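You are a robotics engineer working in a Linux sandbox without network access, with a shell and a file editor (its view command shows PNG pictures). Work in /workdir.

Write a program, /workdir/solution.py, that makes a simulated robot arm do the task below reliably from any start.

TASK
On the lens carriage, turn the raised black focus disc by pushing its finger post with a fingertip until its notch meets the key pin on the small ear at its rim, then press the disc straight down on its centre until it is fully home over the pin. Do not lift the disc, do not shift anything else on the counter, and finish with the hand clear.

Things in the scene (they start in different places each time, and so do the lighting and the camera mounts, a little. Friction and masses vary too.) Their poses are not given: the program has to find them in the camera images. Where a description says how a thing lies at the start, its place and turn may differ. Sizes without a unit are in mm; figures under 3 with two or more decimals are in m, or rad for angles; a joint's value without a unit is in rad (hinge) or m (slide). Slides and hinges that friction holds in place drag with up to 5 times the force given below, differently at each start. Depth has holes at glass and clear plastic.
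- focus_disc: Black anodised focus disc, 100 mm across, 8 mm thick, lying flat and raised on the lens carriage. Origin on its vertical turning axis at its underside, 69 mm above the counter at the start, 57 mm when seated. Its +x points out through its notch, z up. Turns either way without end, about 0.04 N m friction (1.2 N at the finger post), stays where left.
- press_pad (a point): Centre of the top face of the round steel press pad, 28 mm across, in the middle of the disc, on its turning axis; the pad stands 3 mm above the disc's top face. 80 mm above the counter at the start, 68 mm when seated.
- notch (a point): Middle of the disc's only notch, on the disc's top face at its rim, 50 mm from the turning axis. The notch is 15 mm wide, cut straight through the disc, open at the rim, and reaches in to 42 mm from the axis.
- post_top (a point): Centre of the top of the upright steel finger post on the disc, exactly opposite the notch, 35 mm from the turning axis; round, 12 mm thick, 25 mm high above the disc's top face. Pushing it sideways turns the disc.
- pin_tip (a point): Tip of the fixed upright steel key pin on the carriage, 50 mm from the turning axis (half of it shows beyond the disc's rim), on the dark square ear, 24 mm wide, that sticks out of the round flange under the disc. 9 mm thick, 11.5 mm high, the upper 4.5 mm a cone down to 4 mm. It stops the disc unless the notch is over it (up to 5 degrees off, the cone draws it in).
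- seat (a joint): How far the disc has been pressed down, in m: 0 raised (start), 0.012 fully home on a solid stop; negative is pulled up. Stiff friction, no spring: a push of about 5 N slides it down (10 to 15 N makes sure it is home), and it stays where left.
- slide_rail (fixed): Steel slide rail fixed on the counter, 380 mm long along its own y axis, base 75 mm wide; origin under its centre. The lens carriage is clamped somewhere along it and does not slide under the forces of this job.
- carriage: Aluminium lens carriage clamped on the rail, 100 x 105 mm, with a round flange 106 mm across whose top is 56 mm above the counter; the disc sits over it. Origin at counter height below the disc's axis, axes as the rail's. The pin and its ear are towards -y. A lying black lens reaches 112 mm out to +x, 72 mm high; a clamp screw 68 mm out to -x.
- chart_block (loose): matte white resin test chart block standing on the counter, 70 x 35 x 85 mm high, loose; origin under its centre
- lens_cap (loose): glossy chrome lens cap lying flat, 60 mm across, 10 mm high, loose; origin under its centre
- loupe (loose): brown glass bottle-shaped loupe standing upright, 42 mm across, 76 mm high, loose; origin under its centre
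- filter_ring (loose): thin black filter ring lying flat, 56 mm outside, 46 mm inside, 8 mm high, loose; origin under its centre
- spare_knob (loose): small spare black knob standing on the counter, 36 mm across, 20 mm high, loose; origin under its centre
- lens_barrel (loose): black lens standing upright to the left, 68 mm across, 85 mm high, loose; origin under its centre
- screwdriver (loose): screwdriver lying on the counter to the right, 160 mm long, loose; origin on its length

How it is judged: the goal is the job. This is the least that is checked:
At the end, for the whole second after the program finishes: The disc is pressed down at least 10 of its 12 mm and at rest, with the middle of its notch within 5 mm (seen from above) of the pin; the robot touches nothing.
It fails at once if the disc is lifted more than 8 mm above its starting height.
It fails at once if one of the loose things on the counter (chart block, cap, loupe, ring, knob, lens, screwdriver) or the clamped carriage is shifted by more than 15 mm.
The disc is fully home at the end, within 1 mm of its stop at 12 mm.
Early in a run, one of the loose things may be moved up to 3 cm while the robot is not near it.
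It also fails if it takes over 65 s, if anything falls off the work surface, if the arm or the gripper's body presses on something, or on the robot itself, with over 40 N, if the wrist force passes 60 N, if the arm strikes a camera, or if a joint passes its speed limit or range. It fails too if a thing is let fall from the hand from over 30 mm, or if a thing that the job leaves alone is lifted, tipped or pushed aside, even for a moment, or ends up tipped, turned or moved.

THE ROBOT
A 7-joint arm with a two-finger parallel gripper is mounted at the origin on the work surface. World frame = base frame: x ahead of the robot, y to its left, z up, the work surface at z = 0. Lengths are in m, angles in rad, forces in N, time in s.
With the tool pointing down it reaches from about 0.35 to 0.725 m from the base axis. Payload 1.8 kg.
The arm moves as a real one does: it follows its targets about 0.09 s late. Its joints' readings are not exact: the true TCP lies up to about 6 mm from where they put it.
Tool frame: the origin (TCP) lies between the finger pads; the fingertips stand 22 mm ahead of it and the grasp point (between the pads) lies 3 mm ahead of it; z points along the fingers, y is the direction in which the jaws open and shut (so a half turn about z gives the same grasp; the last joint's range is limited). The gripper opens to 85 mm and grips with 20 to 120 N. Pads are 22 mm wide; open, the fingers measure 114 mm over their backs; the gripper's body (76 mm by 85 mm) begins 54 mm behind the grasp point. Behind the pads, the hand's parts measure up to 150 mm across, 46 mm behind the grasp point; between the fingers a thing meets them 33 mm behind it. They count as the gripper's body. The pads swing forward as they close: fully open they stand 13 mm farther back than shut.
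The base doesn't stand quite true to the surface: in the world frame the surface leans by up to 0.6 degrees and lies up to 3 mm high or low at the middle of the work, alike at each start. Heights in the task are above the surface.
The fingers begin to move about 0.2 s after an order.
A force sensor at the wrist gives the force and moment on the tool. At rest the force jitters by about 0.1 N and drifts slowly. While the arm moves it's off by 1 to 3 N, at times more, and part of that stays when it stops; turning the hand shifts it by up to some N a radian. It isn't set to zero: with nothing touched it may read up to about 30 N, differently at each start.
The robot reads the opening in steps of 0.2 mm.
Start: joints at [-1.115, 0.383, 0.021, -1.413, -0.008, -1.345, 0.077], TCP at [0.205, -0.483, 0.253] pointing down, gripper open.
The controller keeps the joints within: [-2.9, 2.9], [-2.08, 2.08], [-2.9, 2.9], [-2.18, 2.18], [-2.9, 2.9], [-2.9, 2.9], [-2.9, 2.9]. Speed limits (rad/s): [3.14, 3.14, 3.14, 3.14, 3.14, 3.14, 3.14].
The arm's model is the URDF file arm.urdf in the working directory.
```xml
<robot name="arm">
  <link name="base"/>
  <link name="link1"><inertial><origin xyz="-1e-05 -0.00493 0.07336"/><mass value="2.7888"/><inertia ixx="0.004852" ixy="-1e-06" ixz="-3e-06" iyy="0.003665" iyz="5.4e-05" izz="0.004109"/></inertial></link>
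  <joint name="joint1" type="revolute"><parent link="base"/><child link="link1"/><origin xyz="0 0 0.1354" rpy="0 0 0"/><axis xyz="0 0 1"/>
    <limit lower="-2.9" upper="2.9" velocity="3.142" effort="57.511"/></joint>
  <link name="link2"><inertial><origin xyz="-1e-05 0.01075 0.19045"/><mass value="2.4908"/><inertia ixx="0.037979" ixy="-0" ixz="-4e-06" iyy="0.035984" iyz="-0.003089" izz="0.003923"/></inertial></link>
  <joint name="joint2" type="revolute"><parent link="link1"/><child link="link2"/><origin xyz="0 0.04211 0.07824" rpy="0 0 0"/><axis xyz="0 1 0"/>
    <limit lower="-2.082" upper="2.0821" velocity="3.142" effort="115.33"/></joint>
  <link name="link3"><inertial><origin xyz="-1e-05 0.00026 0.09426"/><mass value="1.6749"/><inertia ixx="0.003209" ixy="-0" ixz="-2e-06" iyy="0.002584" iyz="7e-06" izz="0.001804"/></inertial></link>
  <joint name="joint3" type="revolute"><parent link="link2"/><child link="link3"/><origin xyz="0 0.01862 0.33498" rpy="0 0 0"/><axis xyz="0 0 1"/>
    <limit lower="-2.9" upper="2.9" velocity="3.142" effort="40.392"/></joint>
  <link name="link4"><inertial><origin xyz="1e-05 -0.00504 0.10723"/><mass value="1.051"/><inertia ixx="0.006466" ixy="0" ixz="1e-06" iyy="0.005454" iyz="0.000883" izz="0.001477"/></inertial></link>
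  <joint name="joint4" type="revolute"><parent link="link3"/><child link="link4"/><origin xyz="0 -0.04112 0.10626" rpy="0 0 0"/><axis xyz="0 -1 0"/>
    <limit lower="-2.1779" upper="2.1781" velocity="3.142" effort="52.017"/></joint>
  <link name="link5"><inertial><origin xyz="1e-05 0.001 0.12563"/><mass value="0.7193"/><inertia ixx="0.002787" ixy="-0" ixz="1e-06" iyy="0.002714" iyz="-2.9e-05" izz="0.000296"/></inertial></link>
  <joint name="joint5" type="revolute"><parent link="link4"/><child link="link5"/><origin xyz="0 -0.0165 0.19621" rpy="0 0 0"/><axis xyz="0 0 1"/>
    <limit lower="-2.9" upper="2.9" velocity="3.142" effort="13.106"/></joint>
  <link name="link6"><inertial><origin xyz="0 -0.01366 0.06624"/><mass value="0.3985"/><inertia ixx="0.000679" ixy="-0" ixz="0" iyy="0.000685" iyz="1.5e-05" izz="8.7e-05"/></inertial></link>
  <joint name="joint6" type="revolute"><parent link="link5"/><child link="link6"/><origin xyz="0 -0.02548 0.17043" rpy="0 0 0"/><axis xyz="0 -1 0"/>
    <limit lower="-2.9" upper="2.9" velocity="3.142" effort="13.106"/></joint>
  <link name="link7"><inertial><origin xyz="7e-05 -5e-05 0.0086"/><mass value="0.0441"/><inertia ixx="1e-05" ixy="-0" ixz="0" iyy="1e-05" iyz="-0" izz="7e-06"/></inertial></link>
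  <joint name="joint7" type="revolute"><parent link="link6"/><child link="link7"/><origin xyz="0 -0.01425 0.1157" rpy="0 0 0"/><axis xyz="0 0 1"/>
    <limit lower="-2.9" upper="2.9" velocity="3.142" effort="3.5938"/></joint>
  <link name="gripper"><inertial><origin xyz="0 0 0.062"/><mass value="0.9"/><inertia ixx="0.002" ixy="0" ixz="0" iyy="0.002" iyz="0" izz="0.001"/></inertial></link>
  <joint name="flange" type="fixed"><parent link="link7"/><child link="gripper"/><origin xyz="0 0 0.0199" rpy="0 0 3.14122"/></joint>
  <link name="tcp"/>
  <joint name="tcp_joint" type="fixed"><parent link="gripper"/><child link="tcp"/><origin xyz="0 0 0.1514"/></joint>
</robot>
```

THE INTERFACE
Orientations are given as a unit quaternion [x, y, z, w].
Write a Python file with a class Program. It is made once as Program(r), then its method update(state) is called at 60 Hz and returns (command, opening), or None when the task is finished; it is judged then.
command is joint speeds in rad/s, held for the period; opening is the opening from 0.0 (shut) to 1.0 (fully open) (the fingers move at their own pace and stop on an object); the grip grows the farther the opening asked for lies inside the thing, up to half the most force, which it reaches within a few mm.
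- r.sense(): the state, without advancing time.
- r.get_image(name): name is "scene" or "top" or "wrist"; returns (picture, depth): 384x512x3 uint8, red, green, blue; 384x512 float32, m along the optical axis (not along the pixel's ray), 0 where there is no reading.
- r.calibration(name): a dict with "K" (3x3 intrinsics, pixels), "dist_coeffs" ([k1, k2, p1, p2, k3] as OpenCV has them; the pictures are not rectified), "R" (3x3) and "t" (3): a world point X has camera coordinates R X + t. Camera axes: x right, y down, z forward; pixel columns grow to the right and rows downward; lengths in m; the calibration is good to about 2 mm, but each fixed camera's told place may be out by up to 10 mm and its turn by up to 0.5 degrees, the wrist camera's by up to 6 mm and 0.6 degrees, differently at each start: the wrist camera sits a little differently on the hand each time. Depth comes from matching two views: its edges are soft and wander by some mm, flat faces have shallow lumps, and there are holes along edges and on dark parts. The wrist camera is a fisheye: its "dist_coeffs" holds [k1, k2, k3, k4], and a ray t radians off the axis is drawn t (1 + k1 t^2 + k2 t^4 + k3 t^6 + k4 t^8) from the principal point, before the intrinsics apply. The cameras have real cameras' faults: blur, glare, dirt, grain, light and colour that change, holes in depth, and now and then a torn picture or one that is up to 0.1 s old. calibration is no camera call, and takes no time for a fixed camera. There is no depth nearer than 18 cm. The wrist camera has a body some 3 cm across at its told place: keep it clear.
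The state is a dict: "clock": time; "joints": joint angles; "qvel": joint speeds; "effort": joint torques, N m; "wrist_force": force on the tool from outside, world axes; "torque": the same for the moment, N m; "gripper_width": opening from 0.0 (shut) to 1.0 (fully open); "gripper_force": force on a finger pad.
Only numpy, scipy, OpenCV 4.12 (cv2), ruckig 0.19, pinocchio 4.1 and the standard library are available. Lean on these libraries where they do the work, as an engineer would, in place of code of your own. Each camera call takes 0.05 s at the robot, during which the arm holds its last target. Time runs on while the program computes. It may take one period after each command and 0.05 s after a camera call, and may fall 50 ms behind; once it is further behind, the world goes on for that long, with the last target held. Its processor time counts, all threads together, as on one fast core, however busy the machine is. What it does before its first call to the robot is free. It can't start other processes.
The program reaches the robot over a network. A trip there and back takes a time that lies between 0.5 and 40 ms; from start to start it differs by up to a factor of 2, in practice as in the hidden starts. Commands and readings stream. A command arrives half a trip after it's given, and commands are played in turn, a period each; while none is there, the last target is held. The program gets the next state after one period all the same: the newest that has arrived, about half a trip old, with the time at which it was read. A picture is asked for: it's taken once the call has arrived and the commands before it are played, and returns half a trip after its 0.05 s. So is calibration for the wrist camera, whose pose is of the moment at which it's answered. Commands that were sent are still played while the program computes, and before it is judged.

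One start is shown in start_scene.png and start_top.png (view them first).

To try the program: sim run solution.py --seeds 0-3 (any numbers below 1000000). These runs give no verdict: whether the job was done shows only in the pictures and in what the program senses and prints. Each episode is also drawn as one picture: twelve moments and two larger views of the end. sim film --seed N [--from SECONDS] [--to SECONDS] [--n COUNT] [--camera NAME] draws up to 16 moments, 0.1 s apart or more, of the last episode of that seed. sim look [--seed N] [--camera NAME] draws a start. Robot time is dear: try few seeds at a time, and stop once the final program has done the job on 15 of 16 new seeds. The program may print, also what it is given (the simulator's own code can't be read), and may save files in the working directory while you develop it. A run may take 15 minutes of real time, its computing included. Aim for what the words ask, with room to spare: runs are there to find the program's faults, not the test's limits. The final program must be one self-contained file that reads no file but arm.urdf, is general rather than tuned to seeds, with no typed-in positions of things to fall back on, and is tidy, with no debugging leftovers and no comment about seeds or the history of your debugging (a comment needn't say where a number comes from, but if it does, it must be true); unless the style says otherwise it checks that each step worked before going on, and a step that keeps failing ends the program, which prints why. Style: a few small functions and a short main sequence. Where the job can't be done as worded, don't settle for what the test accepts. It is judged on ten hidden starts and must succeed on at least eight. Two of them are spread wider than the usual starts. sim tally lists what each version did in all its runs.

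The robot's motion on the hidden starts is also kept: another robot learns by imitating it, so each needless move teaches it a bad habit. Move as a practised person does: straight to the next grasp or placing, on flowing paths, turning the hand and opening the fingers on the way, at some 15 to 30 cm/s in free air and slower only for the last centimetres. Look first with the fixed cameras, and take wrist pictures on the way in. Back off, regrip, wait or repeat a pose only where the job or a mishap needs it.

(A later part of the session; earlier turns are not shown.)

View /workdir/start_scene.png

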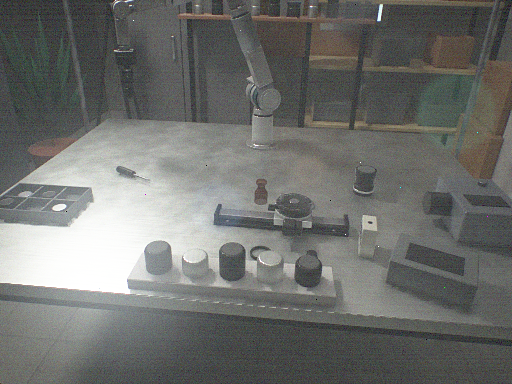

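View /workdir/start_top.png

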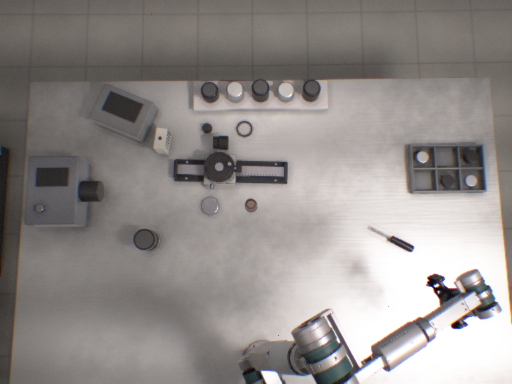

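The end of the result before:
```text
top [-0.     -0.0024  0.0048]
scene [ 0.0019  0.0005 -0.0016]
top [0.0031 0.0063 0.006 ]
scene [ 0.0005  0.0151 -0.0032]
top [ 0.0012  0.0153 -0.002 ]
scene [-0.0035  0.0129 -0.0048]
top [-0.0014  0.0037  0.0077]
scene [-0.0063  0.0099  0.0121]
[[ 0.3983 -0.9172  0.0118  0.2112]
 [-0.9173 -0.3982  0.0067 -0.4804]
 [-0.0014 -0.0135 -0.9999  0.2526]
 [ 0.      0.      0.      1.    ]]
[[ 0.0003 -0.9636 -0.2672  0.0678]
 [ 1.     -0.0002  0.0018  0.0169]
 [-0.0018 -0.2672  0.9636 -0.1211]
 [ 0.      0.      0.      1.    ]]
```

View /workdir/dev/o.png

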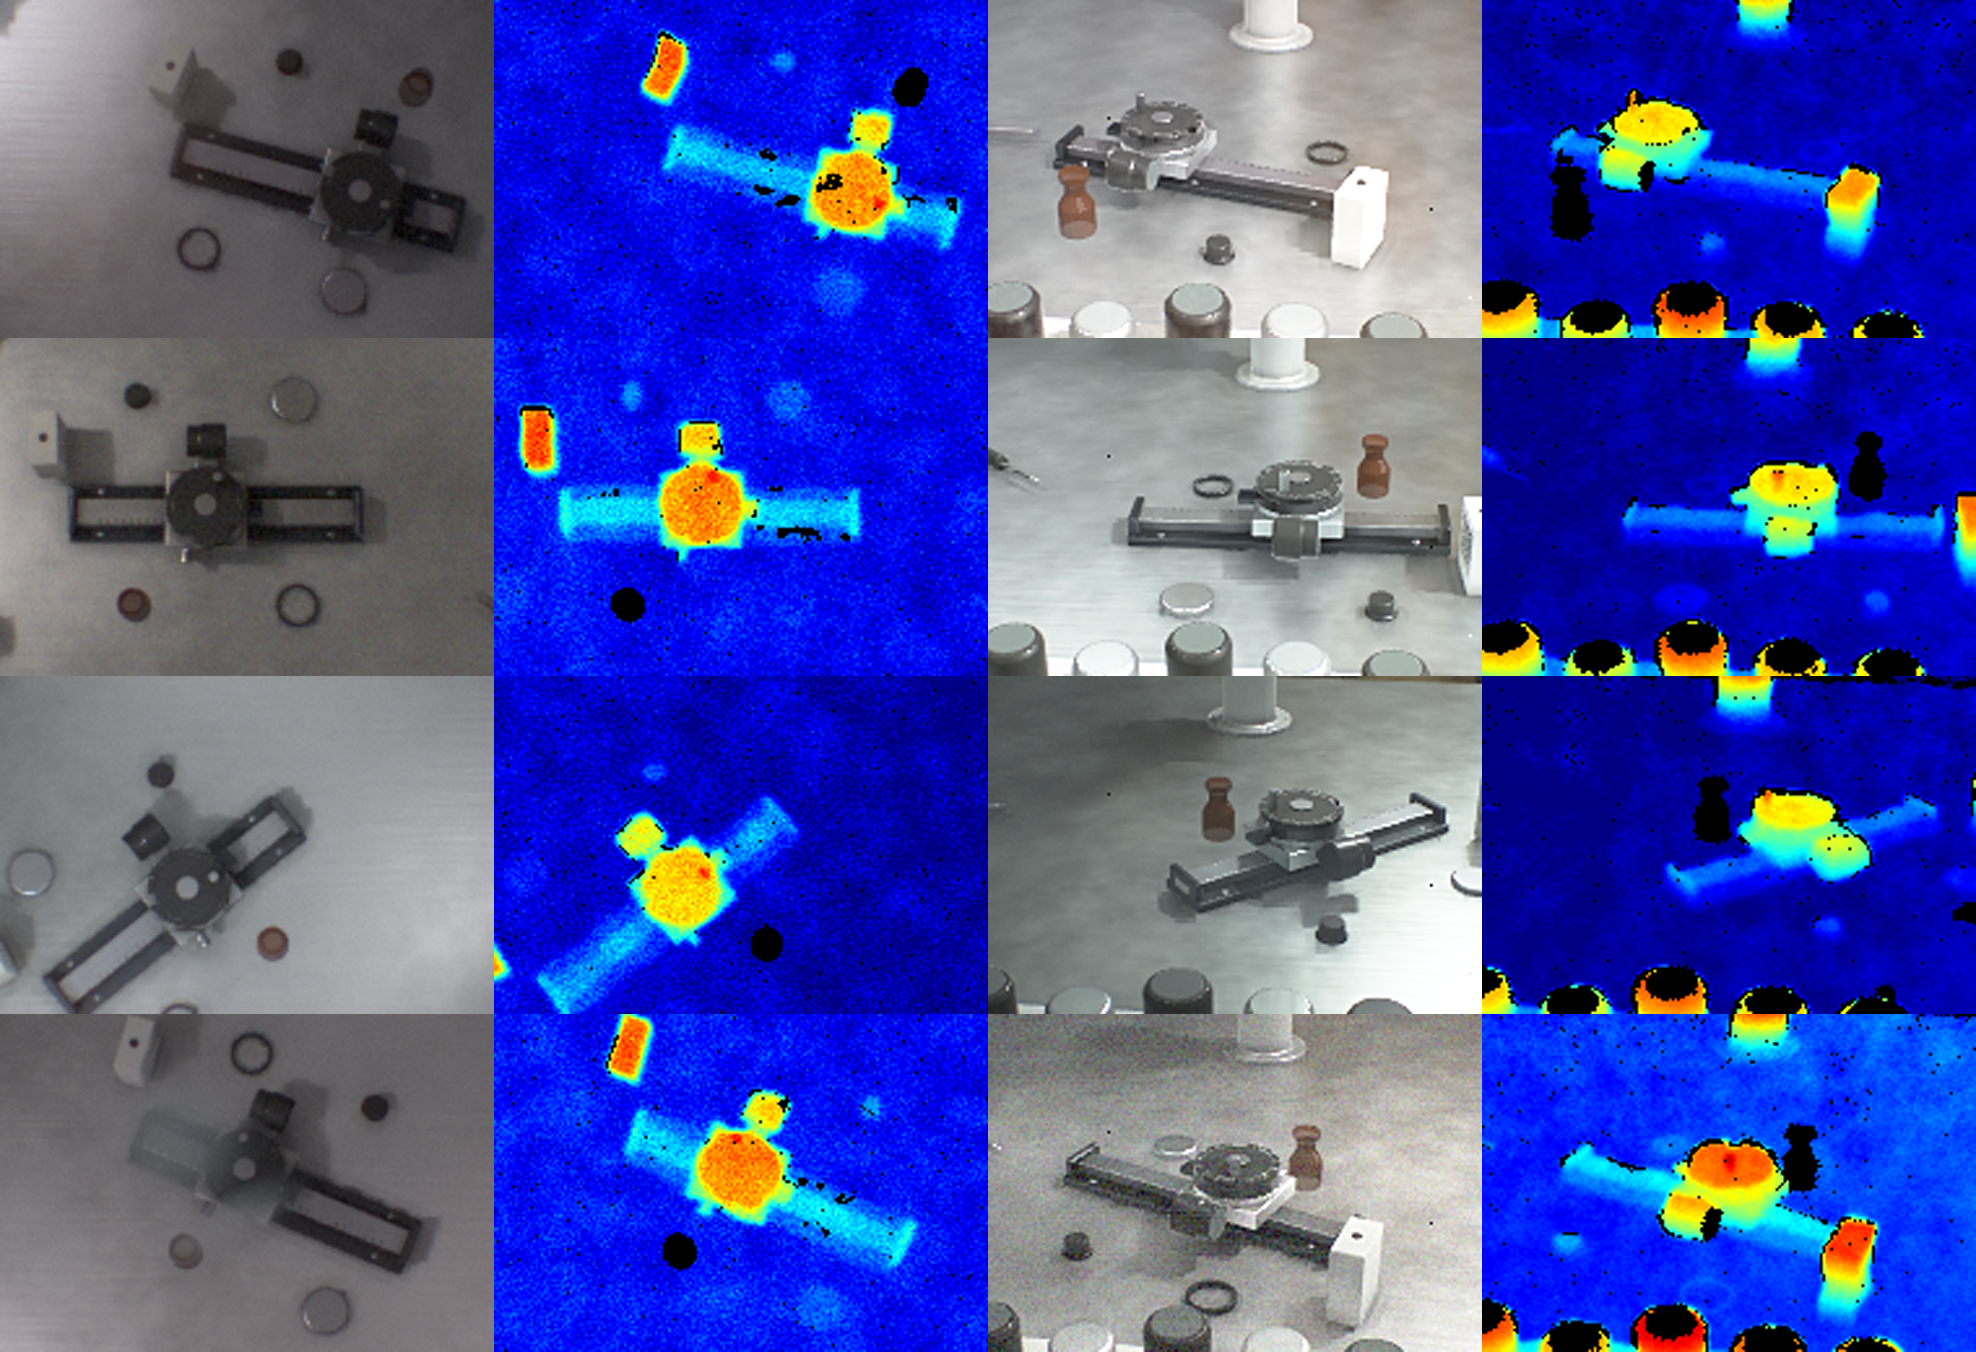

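```bash
cd /workdir; cat > dev/core.py <<'E'
import cv2
import numpy as np
import pinocchio as pin
import ruckig
from scipy import ndimage as ndi
cv2.setNumThreads(1)
DT=1/60
def wrap(a): return (a+np.pi)%(2*np.pi)-np.pi
def unit(a): return np.stack([np.cos(a),np.sin(a)],-1)
def rot(a): return np.array([[np.cos(a),-np.sin(a)],[np.sin(a),np.cos(a)]])

CELL=0.003
def height_map(depth,cal):
    v,u=np.nonzero(depth>0)
    n=cv2.undistortPoints(np.c_[u,v].astype(np.float32)[:,None],cal['K'],cal['dist_coeffs'])[:,0]
    P=(np.c_[n,np.ones(len(n))]*depth[v,u,None]-cal['t'])@cal['R']
    P=P[(abs(P[:,0]-.55)<.36)&(abs(P[:,1])<.51)&(abs(P[:,2])<.13)]
    A=np.c_[P[:,:2],np.ones(len(P))]
    h=P[:,2]-np.median(P[:,2])
    for tol in (.012,.005):
        k=np.flatnonzero(abs(h)<tol)[::5]
        h=P[:,2]-A@np.linalg.lstsq(A[k],P[k,2],rcond=None)[0]
    ij=((P[:,:2]-[.19,-.51])/CELL).astype(int); idx=ij[:,0]*340+ij[:,1]
    s,n=[cv2.GaussianBlur(np.bincount(idx,w,240*340).reshape(240,340).astype(np.float32),(0,0),.8) for w in (h,None)]
    return np.where(n>.1,s/np.maximum(n,1e-6),np.nan)
def samp(H,xy):
    ij=(xy-[.19,-.51])/CELL-.5
    return ndi.map_coordinates(H,np.moveaxis(ij,-1,0),order=1,cval=np.nan)
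def survey(depth,cal):
    H=height_map(depth,cal)
    top=np.nan_to_num(np.clip(1-abs(H-.077)/.02,0,1),nan=.4).astype(np.float32)
    rr=np.hypot(*np.mgrid[-22:23,-22:23])*CELL
    ker=(rr<.048)/np.sum(rr<.048)-((rr>.052)&(rr<.066))/np.sum((rr>.052)&(rr<.066))
    S=cv2.filter2D(top,-1,ker)
    ij=np.array(np.unravel_index(S.argmax(),S.shape))
    c=(ij+.5)*CELL+[.19,-.51]
    ang=np.radians(np.arange(0,360,1.))
    def at(x,y):
        x,y=[a.ravel() for a in np.meshgrid(x,y)]
        return samp(H,c+unit(ang)[:,None]*x[:,None]+unit(ang+np.pi/2)[:,None]*y[:,None])
    al=np.r_[-.28:-.07:.01,.07:.28:.01]
    rail=np.nanmean(np.clip(at(np.r_[-.03:.031:.01],al),0,.02),1)-np.nanmean(np.clip(at([-.055,-.047,.047,.055],al),0,.02),1)
    lens=np.nanmean(np.clip(at(np.r_[.075:.105:.005],np.r_[-.015:.016:.005]),0,.07),1)
    yaw=ang[np.nanargmax(rail+.1*lens)]
    post=np.nanmean(at([.032,.035,.038],[-.003,0,.003]),1)
    return c,wrap(yaw),wrap(ang[np.nanargmax(post)]),S.max(),np.nanmax(rail),np.nanmax(post)-np.nanmedian(post)

class Arm:
    def __init__(s,q):
        s.m=pin.buildModelFromUrdf('/workdir/arm.urdf'); s.d=s.m.createData(); s.f=s.m.getFrameId('tcp'); s.q=q.copy()
    def fk(s,q):
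        pin.framesForwardKinematics(s.m,s.d,q); return s.d.oMf[s.f].homogeneous.copy()
    def step(s,p,yaw):
        c,n=np.cos(yaw),np.sin(yaw); R=np.array([[c,n,0],[n,-c,0],[0,0,-1]])
        T=s.fk(s.q); J=pin.computeFrameJacobian(s.m,s.d,s.q,s.f,pin.LOCAL_WORLD_ALIGNED)
        w=pin.log3(R@T[:3,:3].T); w[:2]*=.2
        e=np.r_[p-T[:3,3],w,-.02*s.q[2]]
        dq=np.linalg.solve(np.vstack([J,np.eye(7)[2]]),e)
        dq/=max(1,abs(dq).max()/(2.5*DT))
        s.q+=dq; return dq/DT
E
cat > dev/t1.py <<'E'
import sys;sys.path.insert(0,'dev')
from core import *
import glob,pickle,time
for f in sorted(glob.glob('dev/g_*.pkl')):
    d=pickle.load(open(f,'rb'))
    for im,dp in d['top']:
        t=time.time();o=survey(dp,d['top_cal']);print(o[0],np.degrees(o[1:3]),np.round(o[3:],4),round(time.time()-t,3))
E
python3 dev/t1.py 2>&1 | grep -v -i -e warn -e nanmean
```

```text
[ 0.4915 -0.1065] [ -14. -119.] [0.8281 0.009  0.0124] 0.132
[ 0.4915 -0.1095] [ -14. -123.] [0.8535 0.0096 0.0124] 0.086
[ 0.4915 -0.1065] [ -14. -117.] [0.8634 0.0089 0.0112] 0.084
[0.5485 0.0645] [  1. -21.] [0.8445 0.0087 0.0131] 0.081
[0.5485 0.0645] [  3. -22.] [0.8234 0.0087 0.0133] 0.069
[0.5455 0.0675] [  2. -23.] [0.8431 0.0093 0.0147] 0.075
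[0.4795 0.1125] [ 39. -65.] [0.8342 0.0091 0.0151] 0.077
[0.4795 0.1125] [ 39. -69.] [0.8411 0.0088 0.0131] 0.071
[0.4795 0.1125] [ 39. -70.] [0.8391 0.0089 0.0108] 0.074
[0.5575 0.0135] [-23.   6.] [0.832  0.0091 0.0103] 0.075
[0.5575 0.0135] [-23.   5.] [0.7972 0.0089 0.0103] 0.08
[0.5575 0.0135] [-24.   6.] [0.8134 0.0085 0.0084] 0.075
```

```bash
cd /workdir; cat dev/core.py > dev/ex1.py; cat >> dev/ex1.py <<'E'
import pickle,os
class Program:
    def __init__(s,r):
        s.r=r; s.g=s.main(); s.log=[]; s.pics=[]
    def update(s,st):
        s.st=st
        c=next(s.g,None)
        if c is not None: s.log.append((st,s.arm.q.copy()))
        return c
    def move(s,goal,v=.25):
        i=s.inp; i.target_position=list(goal); i.max_velocity=[v,v,v,1.5,v,v]
        while True:
            res=s.otg.update(i,s.out); s.out.pass_to_input(i)
            x=np.array(s.out.new_position)
            yield s.arm.step(np.r_[x[:2]+rot(x[3])@x[4:],x[2]+.022],x[3]),0.
            if res!=ruckig.Result.Working: break
    def pic(s,tag,n=2):
        for _ in range(15): yield np.zeros(7),0.
        for _ in range(n):
            t=s.st['clock']
            im,dp=s.r.get_image('wrist'); cal=s.r.calibration('wrist')
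            yield np.zeros(7),0.
            s.pics.append(dict(tag=tag,im=im,dp=dp,cal=cal,st=s.st,T=s.arm.fk(s.st['joints']),t=t))
    def main(s):
        s.arm=Arm(s.st['joints']); T=s.arm.fk(s.arm.q)
        top=s.r.get_image('top'); tc=s.r.calibration('top')
        c,yaw,post,*_=survey(top[1],tc)
        s.otg=ruckig.Ruckig(6,DT); i=s.inp=ruckig.InputParameter(6); s.out=ruckig.OutputParameter(6)
        i.current_position=[*T[:2,3],T[2,3]-.022,np.arctan2(T[1,0],T[0,0]),0,0]
        i.max_acceleration=[.6,.6,.6,3,.6,.6]; i.max_jerk=[3,3,3,15,3,3]
        d=wrap(yaw+np.pi/2-post); sg=np.sign(d)
        a=-.035 if d<0 else .035
        y1=yaw+np.pi/2*sg; y0=y1-d
        b=-.028
        yield from s.move([*c,.18,y0,a,b]); yield from s.pic('hi')
        yield from s.move([*c,.122,y0,a,b]); yield from s.pic('lo')
        yield from s.move([*c,.122,y1,a,b]); yield from s.pic('end')
        yield from s.move([*c,.122,y1,0,0]); yield from s.pic('mid')
        pickle.dump(dict(pics=s.pics,log=s.log,est=(c,yaw,post),top=top,tc=tc),open('/workdir/dev/e_%d_%d.pkl'%(round(c[0]*1000),round(c[1]*1000)),'wb'))
        print(c,np.degrees([yaw,post,d]),s.st['joints'],s.st['joints']-s.arm.q)
E
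sim run dev/ex1.py --seeds 0-3; ls dev pics
cat > dev/v3.py <<'E'
import pickle,glob,cv2,numpy as np
rows=[]
for f in sorted(glob.glob('dev/e_*.pkl')):
    d=pickle.load(open(f,'rb'))
    rows.append(np.hstack([p['im'][...,::-1] for p in d['pics'][::2]]))
cv2.imwrite('dev/o.png',np.vstack(rows))
E
python3 dev/v3.py
```

View /workdir/dev/o.png

```text
seed 0: ran (8.91 s, 0.05 s of it while the program computed)
  peaks (forces smoothed over 0.04 s; joint_speed as a share of its limit): {'wrist_N': 1.51, 'joint_speed': 0.44}
  printed:
    [0.5575 0.0135] [-23.   6.  61.] [ 0.08935335  0.54025962 -0.00558447 -1.48469182 -0.0127067  -1.11614399
     -1.07485403] [-5.52526332e-04 -2.45850355e-04 -5.61306019e-03  1.59871662e-04
     -1.26903249e-02  9.14994150e-05  4.20633184e-03]
seed 1: ran (10.64 s, 0.06 s of it while the program computed)
  peaks (forces smoothed over 0.04 s; joint_speed as a share of its limit): {'wrist_N': 1.31, 'joint_speed': 0.53}
  printed:
    [0.4795 0.1125] [  39.  -65. -166.] [ 0.3012168   0.41021216 -0.00552782 -1.6964426  -0.01218092 -1.03405403
      1.19956128] [-3.65236437e-03  3.04244678e-05 -5.53185384e-03  2.82690980e-04
     -1.21790470e-02  6.31590254e-04  4.19689012e-03]
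seed 2: ran (9.57 s)
  peaks (forces smoothed over 0.04 s; joint_speed as a share of its limit): {'wrist_N': 1.47, 'joint_speed': 0.46}
  printed:
    [0.5485 0.0645] [  1. -21. 112.] [ 0.17893281  0.52934603 -0.00652121 -1.50324943 -0.01213431 -1.10838402
     -1.4002484 ] [-0.00447155 -0.00016339 -0.00653205  0.00012338 -0.01212819  0.0003264
      0.00421212]
seed 3: ran (9.66 s, 0.05 s of it while the program computed)
  peaks (forces smoothed over 0.04 s; joint_speed as a share of its limit): {'wrist_N': 1.48, 'joint_speed': 0.53}
  printed:
    /workdir/dev/ex1.py:45: RuntimeWarning: Mean of empty slice
      post=np.nanmean(at([.032,.035,.038],[-.003,0,.003]),1)
    [ 0.4915 -0.1065] [ -14. -119. -165.] [-0.14468477  0.43073411 -0.0059542  -1.66431095 -0.01080538 -1.04598964
      1.67903702] [-4.17348228e-03  6.98345962e-05 -5.96482475e-03  2.68908180e-04
     -1.08002526e-02  3.58886922e-04  4.02101255e-03]
seed 0 drawn, picture: /workdir/pics/film_8_0.png
seed 1 drawn, picture: /workdir/pics/film_8_1.png
seed 2 drawn, picture: /workdir/pics/film_8_2.png
seed 3 drawn, picture: /workdir/pics/film_8_3.png
4 run
dev:
core.py
e_480_113.pkl
e_492_-106.pkl
e_548_64.pkl
e_558_13.pkl
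ex1.py
g_0_937.pkl
g_1_935.pkl
g_2_936.pkl
g_3_939.pkl
grab.py
o.png
t1.py
v.py
v2.py

pics:
film_8_0.png
film_8_1.png
film_8_2.png
film_8_3.png
```

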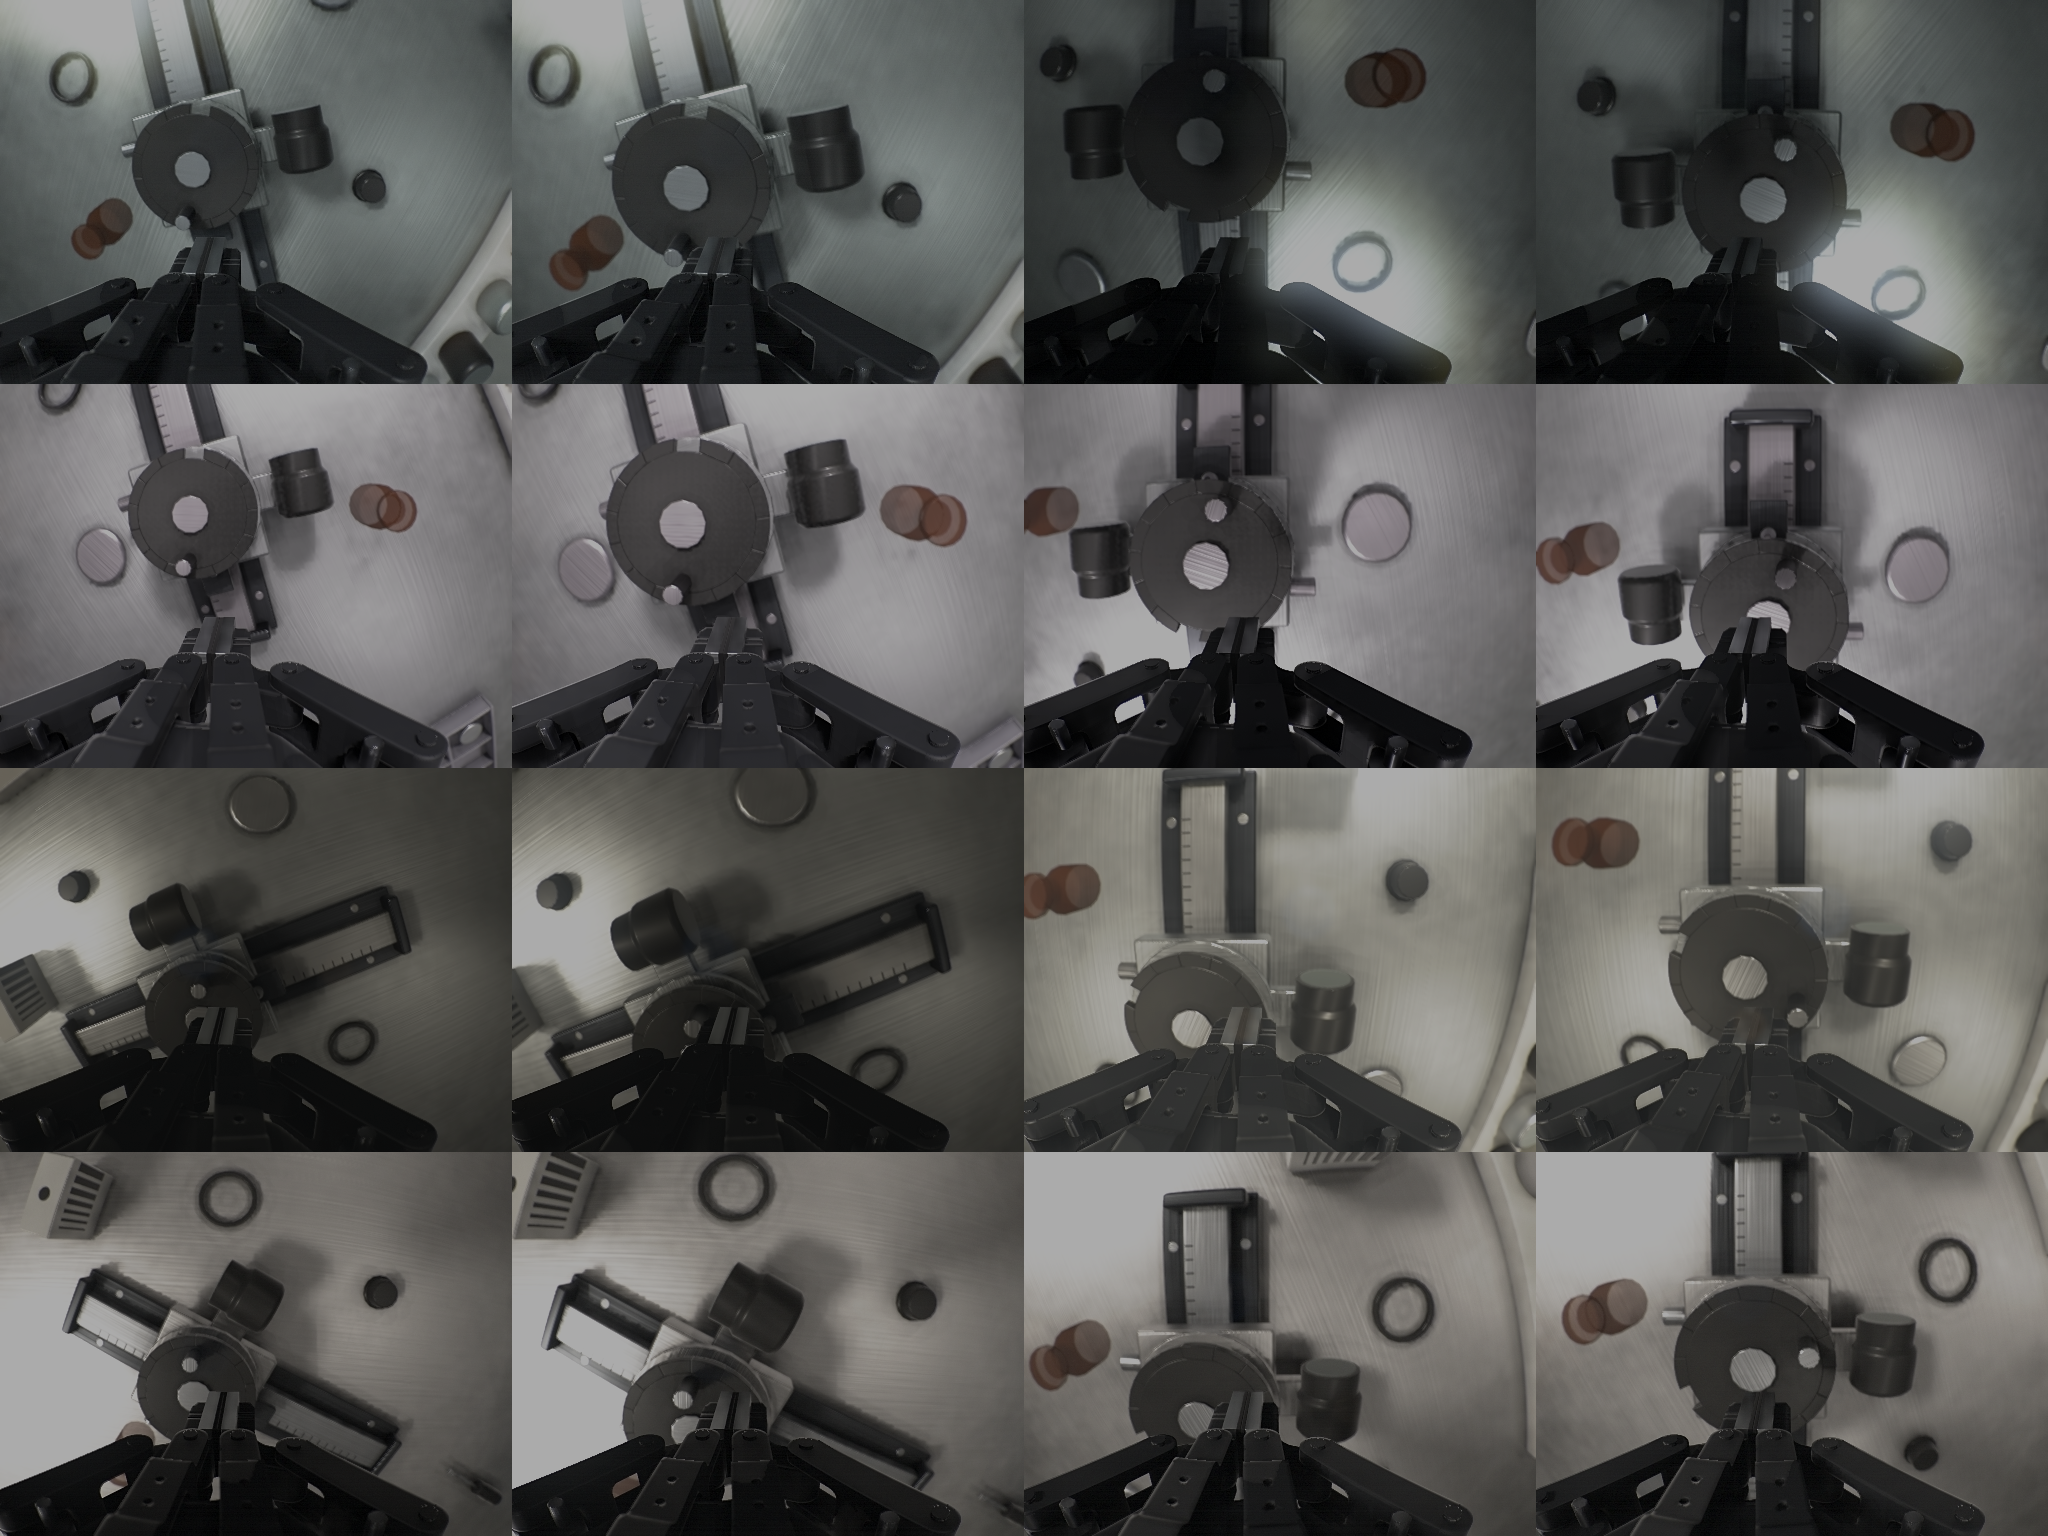

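```bash
cd /workdir; cat > dev/v4.py <<'E'
import pickle,glob,cv2,numpy as np
np.set_printoptions(precision=4,suppress=True,linewidth=150)
fs=sorted(glob.glob('dev/e_*.pkl'))
d=pickle.load(open(fs[1],'rb'))
L=d['log']
for st,q in L[:30:3]+L[30::20]: print(round(st['clock'],3),st['joints']-q,st['wrist_force'],round(st['gripper_width'],3))
print([(round(p['t'],3),round(p['st']['clock'],3)) for p in d['pics']])
def g(im): return (255*(im[...,::-1]/im.max())**.6).astype(np.uint8)
a=[cv2.resize(g(pickle.load(open(f,'rb'))['pics'][k]['im'][190:330,140:300]),None,fx=4,fy=4,interpolation=cv2.INTER_CUBIC) for f,k in ((fs[1],0),(fs[1],2),(fs[3],4))]
b=[cv2.resize(g(pickle.load(open(f,'rb'))['wrist'][0][0][220:360,c:c+160]),None,fx=4,fy=4,interpolation=cv2.INTER_CUBIC) for f,c in (('dev/g_1_935.pkl',20),('dev/g_1_935.pkl',280),('dev/g_0_937.pkl',280))]
cv2.imwrite('dev/o.png',np.vstack([np.hstack(a),np.hstack(b)]))
E
python3 dev/v4.py
```

View /workdir/dev/o.png

View /workdir/pics/film_8_3.png

```text
0.0 [-0.0018  0.0001  0.0005  0.0005  0.0026 -0.0005 -0.0019] [2.3384 0.0238 0.2832] 1.0
0.158 [-0.0059  0.0006  0.002   0.0024  0.0074 -0.0019 -0.0049] [2.2157 0.1729 0.3578] 1.0
0.208 [-0.0087  0.0022  0.0034  0.0069  0.0082 -0.0049 -0.0022] [2.3593 0.3718 0.4906] 1.0
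0.258 [-0.0108  0.0048  0.0034  0.0145  0.002  -0.009   0.0045] [ 1.9803  0.2101 -0.028 ] 1.0
0.308 [-0.0154  0.0073  0.0026  0.0233 -0.0026 -0.0106  0.0128] [2.2252 0.1259 0.3888] 1.0
0.358 [-0.0235  0.0102  0.0017  0.0294 -0.0063 -0.0102  0.0227] [ 2.3531 -0.7788  0.3726] 0.959
0.408 [-0.0344  0.0136 -0.0004  0.0333 -0.007  -0.0126  0.0316] [ 2.578  -0.1632 -0.3886] 0.885
0.458 [-0.0424  0.017  -0.0045  0.0368 -0.014  -0.0145  0.0408] [ 0.5255 -2.0948  0.2806] 0.803
0.508 [-0.0497  0.0203 -0.0095  0.0407 -0.0104 -0.0161  0.0511] [ 0.9148 -1.0386  0.4222] 0.721
0.558 [-0.0558  0.0236 -0.0106  0.0447 -0.0137 -0.0184  0.0626] [ 0.5039 -0.3556  1.1241] 0.633
0.608 [-0.0603  0.0261 -0.0102  0.0481 -0.0117 -0.0182  0.0755] [1.1555 0.434  1.3785] 0.544
0.942 [-0.0653  0.0157 -0.0011  0.0338 -0.0095 -0.0153  0.1162] [ 1.5049 -0.2777 -0.1905] 0.0
1.275 [-0.067  -0.0028 -0.0015  0.0095 -0.0087 -0.0125  0.1123] [ 1.3707  0.2831 -0.2371] 0.0
1.608 [-0.0673 -0.0262 -0.002  -0.0223 -0.0087 -0.0062  0.1117] [ 0.6967 -0.6943  1.9038] 0.0
1.942 [-0.048  -0.0392 -0.0015 -0.0432 -0.0079  0.004   0.0609] [ 2.6677 -2.0958 -0.0571] 0.0
2.275 [-0.0007 -0.0084 -0.0019 -0.0069 -0.0078  0.0016  0.0083] [ 2.3805  0.3831 -0.1955] 0.0
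2.775 [-0.0018 -0.0003 -0.0053 -0.     -0.0118  0.0003  0.0036] [ 1.4206 -0.4236  0.0289] 0.0
3.108 [-0.0014 -0.0117 -0.0048  0.0263 -0.0132 -0.0339  0.0038] [ 0.5465 -0.0712  0.3221] 0.0
3.442 [-0.0023 -0.0081 -0.0047  0.0138 -0.0122 -0.021   0.0039] [ 0.6251 -0.2811 -0.0024] 0.0
3.775 [-0.0025 -0.0001 -0.0051  0.0008 -0.0128  0.0001  0.0042] [ 1.3557 -0.3878 -0.0046] 0.0
4.275 [-0.0017  0.0019 -0.005   0.0031 -0.0122 -0.0009 -0.0165] [ 1.614  -0.3417  0.291 ] 0.0
4.608 [-0.0007  0.017  -0.0048  0.0188 -0.0124 -0.0045 -0.1278] [ 1.9244 -0.1444  0.131 ] 0.0
4.942 [-0.0096  0.0203 -0.0052  0.0238 -0.0128 -0.0062 -0.1718] [ 0.5594 -0.0134 -0.4547] 0.0
5.275 [-0.0233  0.0161 -0.0051  0.0174 -0.0128 -0.0036 -0.1735] [ 2.1972 -0.3593 -0.5204] 0.0
5.608 [-0.0278  0.0088 -0.0053  0.0065 -0.0126  0.0001 -0.1782] [ 2.3682 -0.2549  0.3852] 0.0
5.942 [-0.0266 -0.001  -0.0053 -0.008  -0.0127  0.0049 -0.1775] [2.6853 0.83   0.1652] 0.0
6.275 [-0.0139 -0.0089 -0.0052 -0.0188 -0.0124  0.0037 -0.1239] [ 2.1886  0.3498 -0.3095] 0.0
6.608 [-0.0065 -0.0023 -0.0052 -0.0089 -0.0118  0.0052 -0.0042] [ 2.6741 -0.1004  0.4776] 0.0
6.942 [-0.0035 -0.0003 -0.0052 -0.0015 -0.012   0.0013  0.0084] [ 2.1733 -0.2881 -0.0628] 0.0
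7.442 [ 0.0196 -0.0118 -0.0049 -0.0177 -0.0093  0.0018  0.0237] [ 2.1555  0.4053 -0.0857] 0.0
7.775 [ 0.0043 -0.0071 -0.0052 -0.0115 -0.0122  0.0044  0.0135] [ 2.0158 -1.5018 -0.1666] 0.0
8.108 [-0.0012  0.0002 -0.0058  0.0003 -0.011   0.0006  0.004 ] [ 2.5429 -0.4315  0.4236] 0.0
[(2.558, 2.658), (2.658, 2.758), (3.875, 3.975), (3.975, 4.075), (6.958, 7.058), (7.058, 7.158), (8.142, 8.242), (8.242, 8.342)]
```

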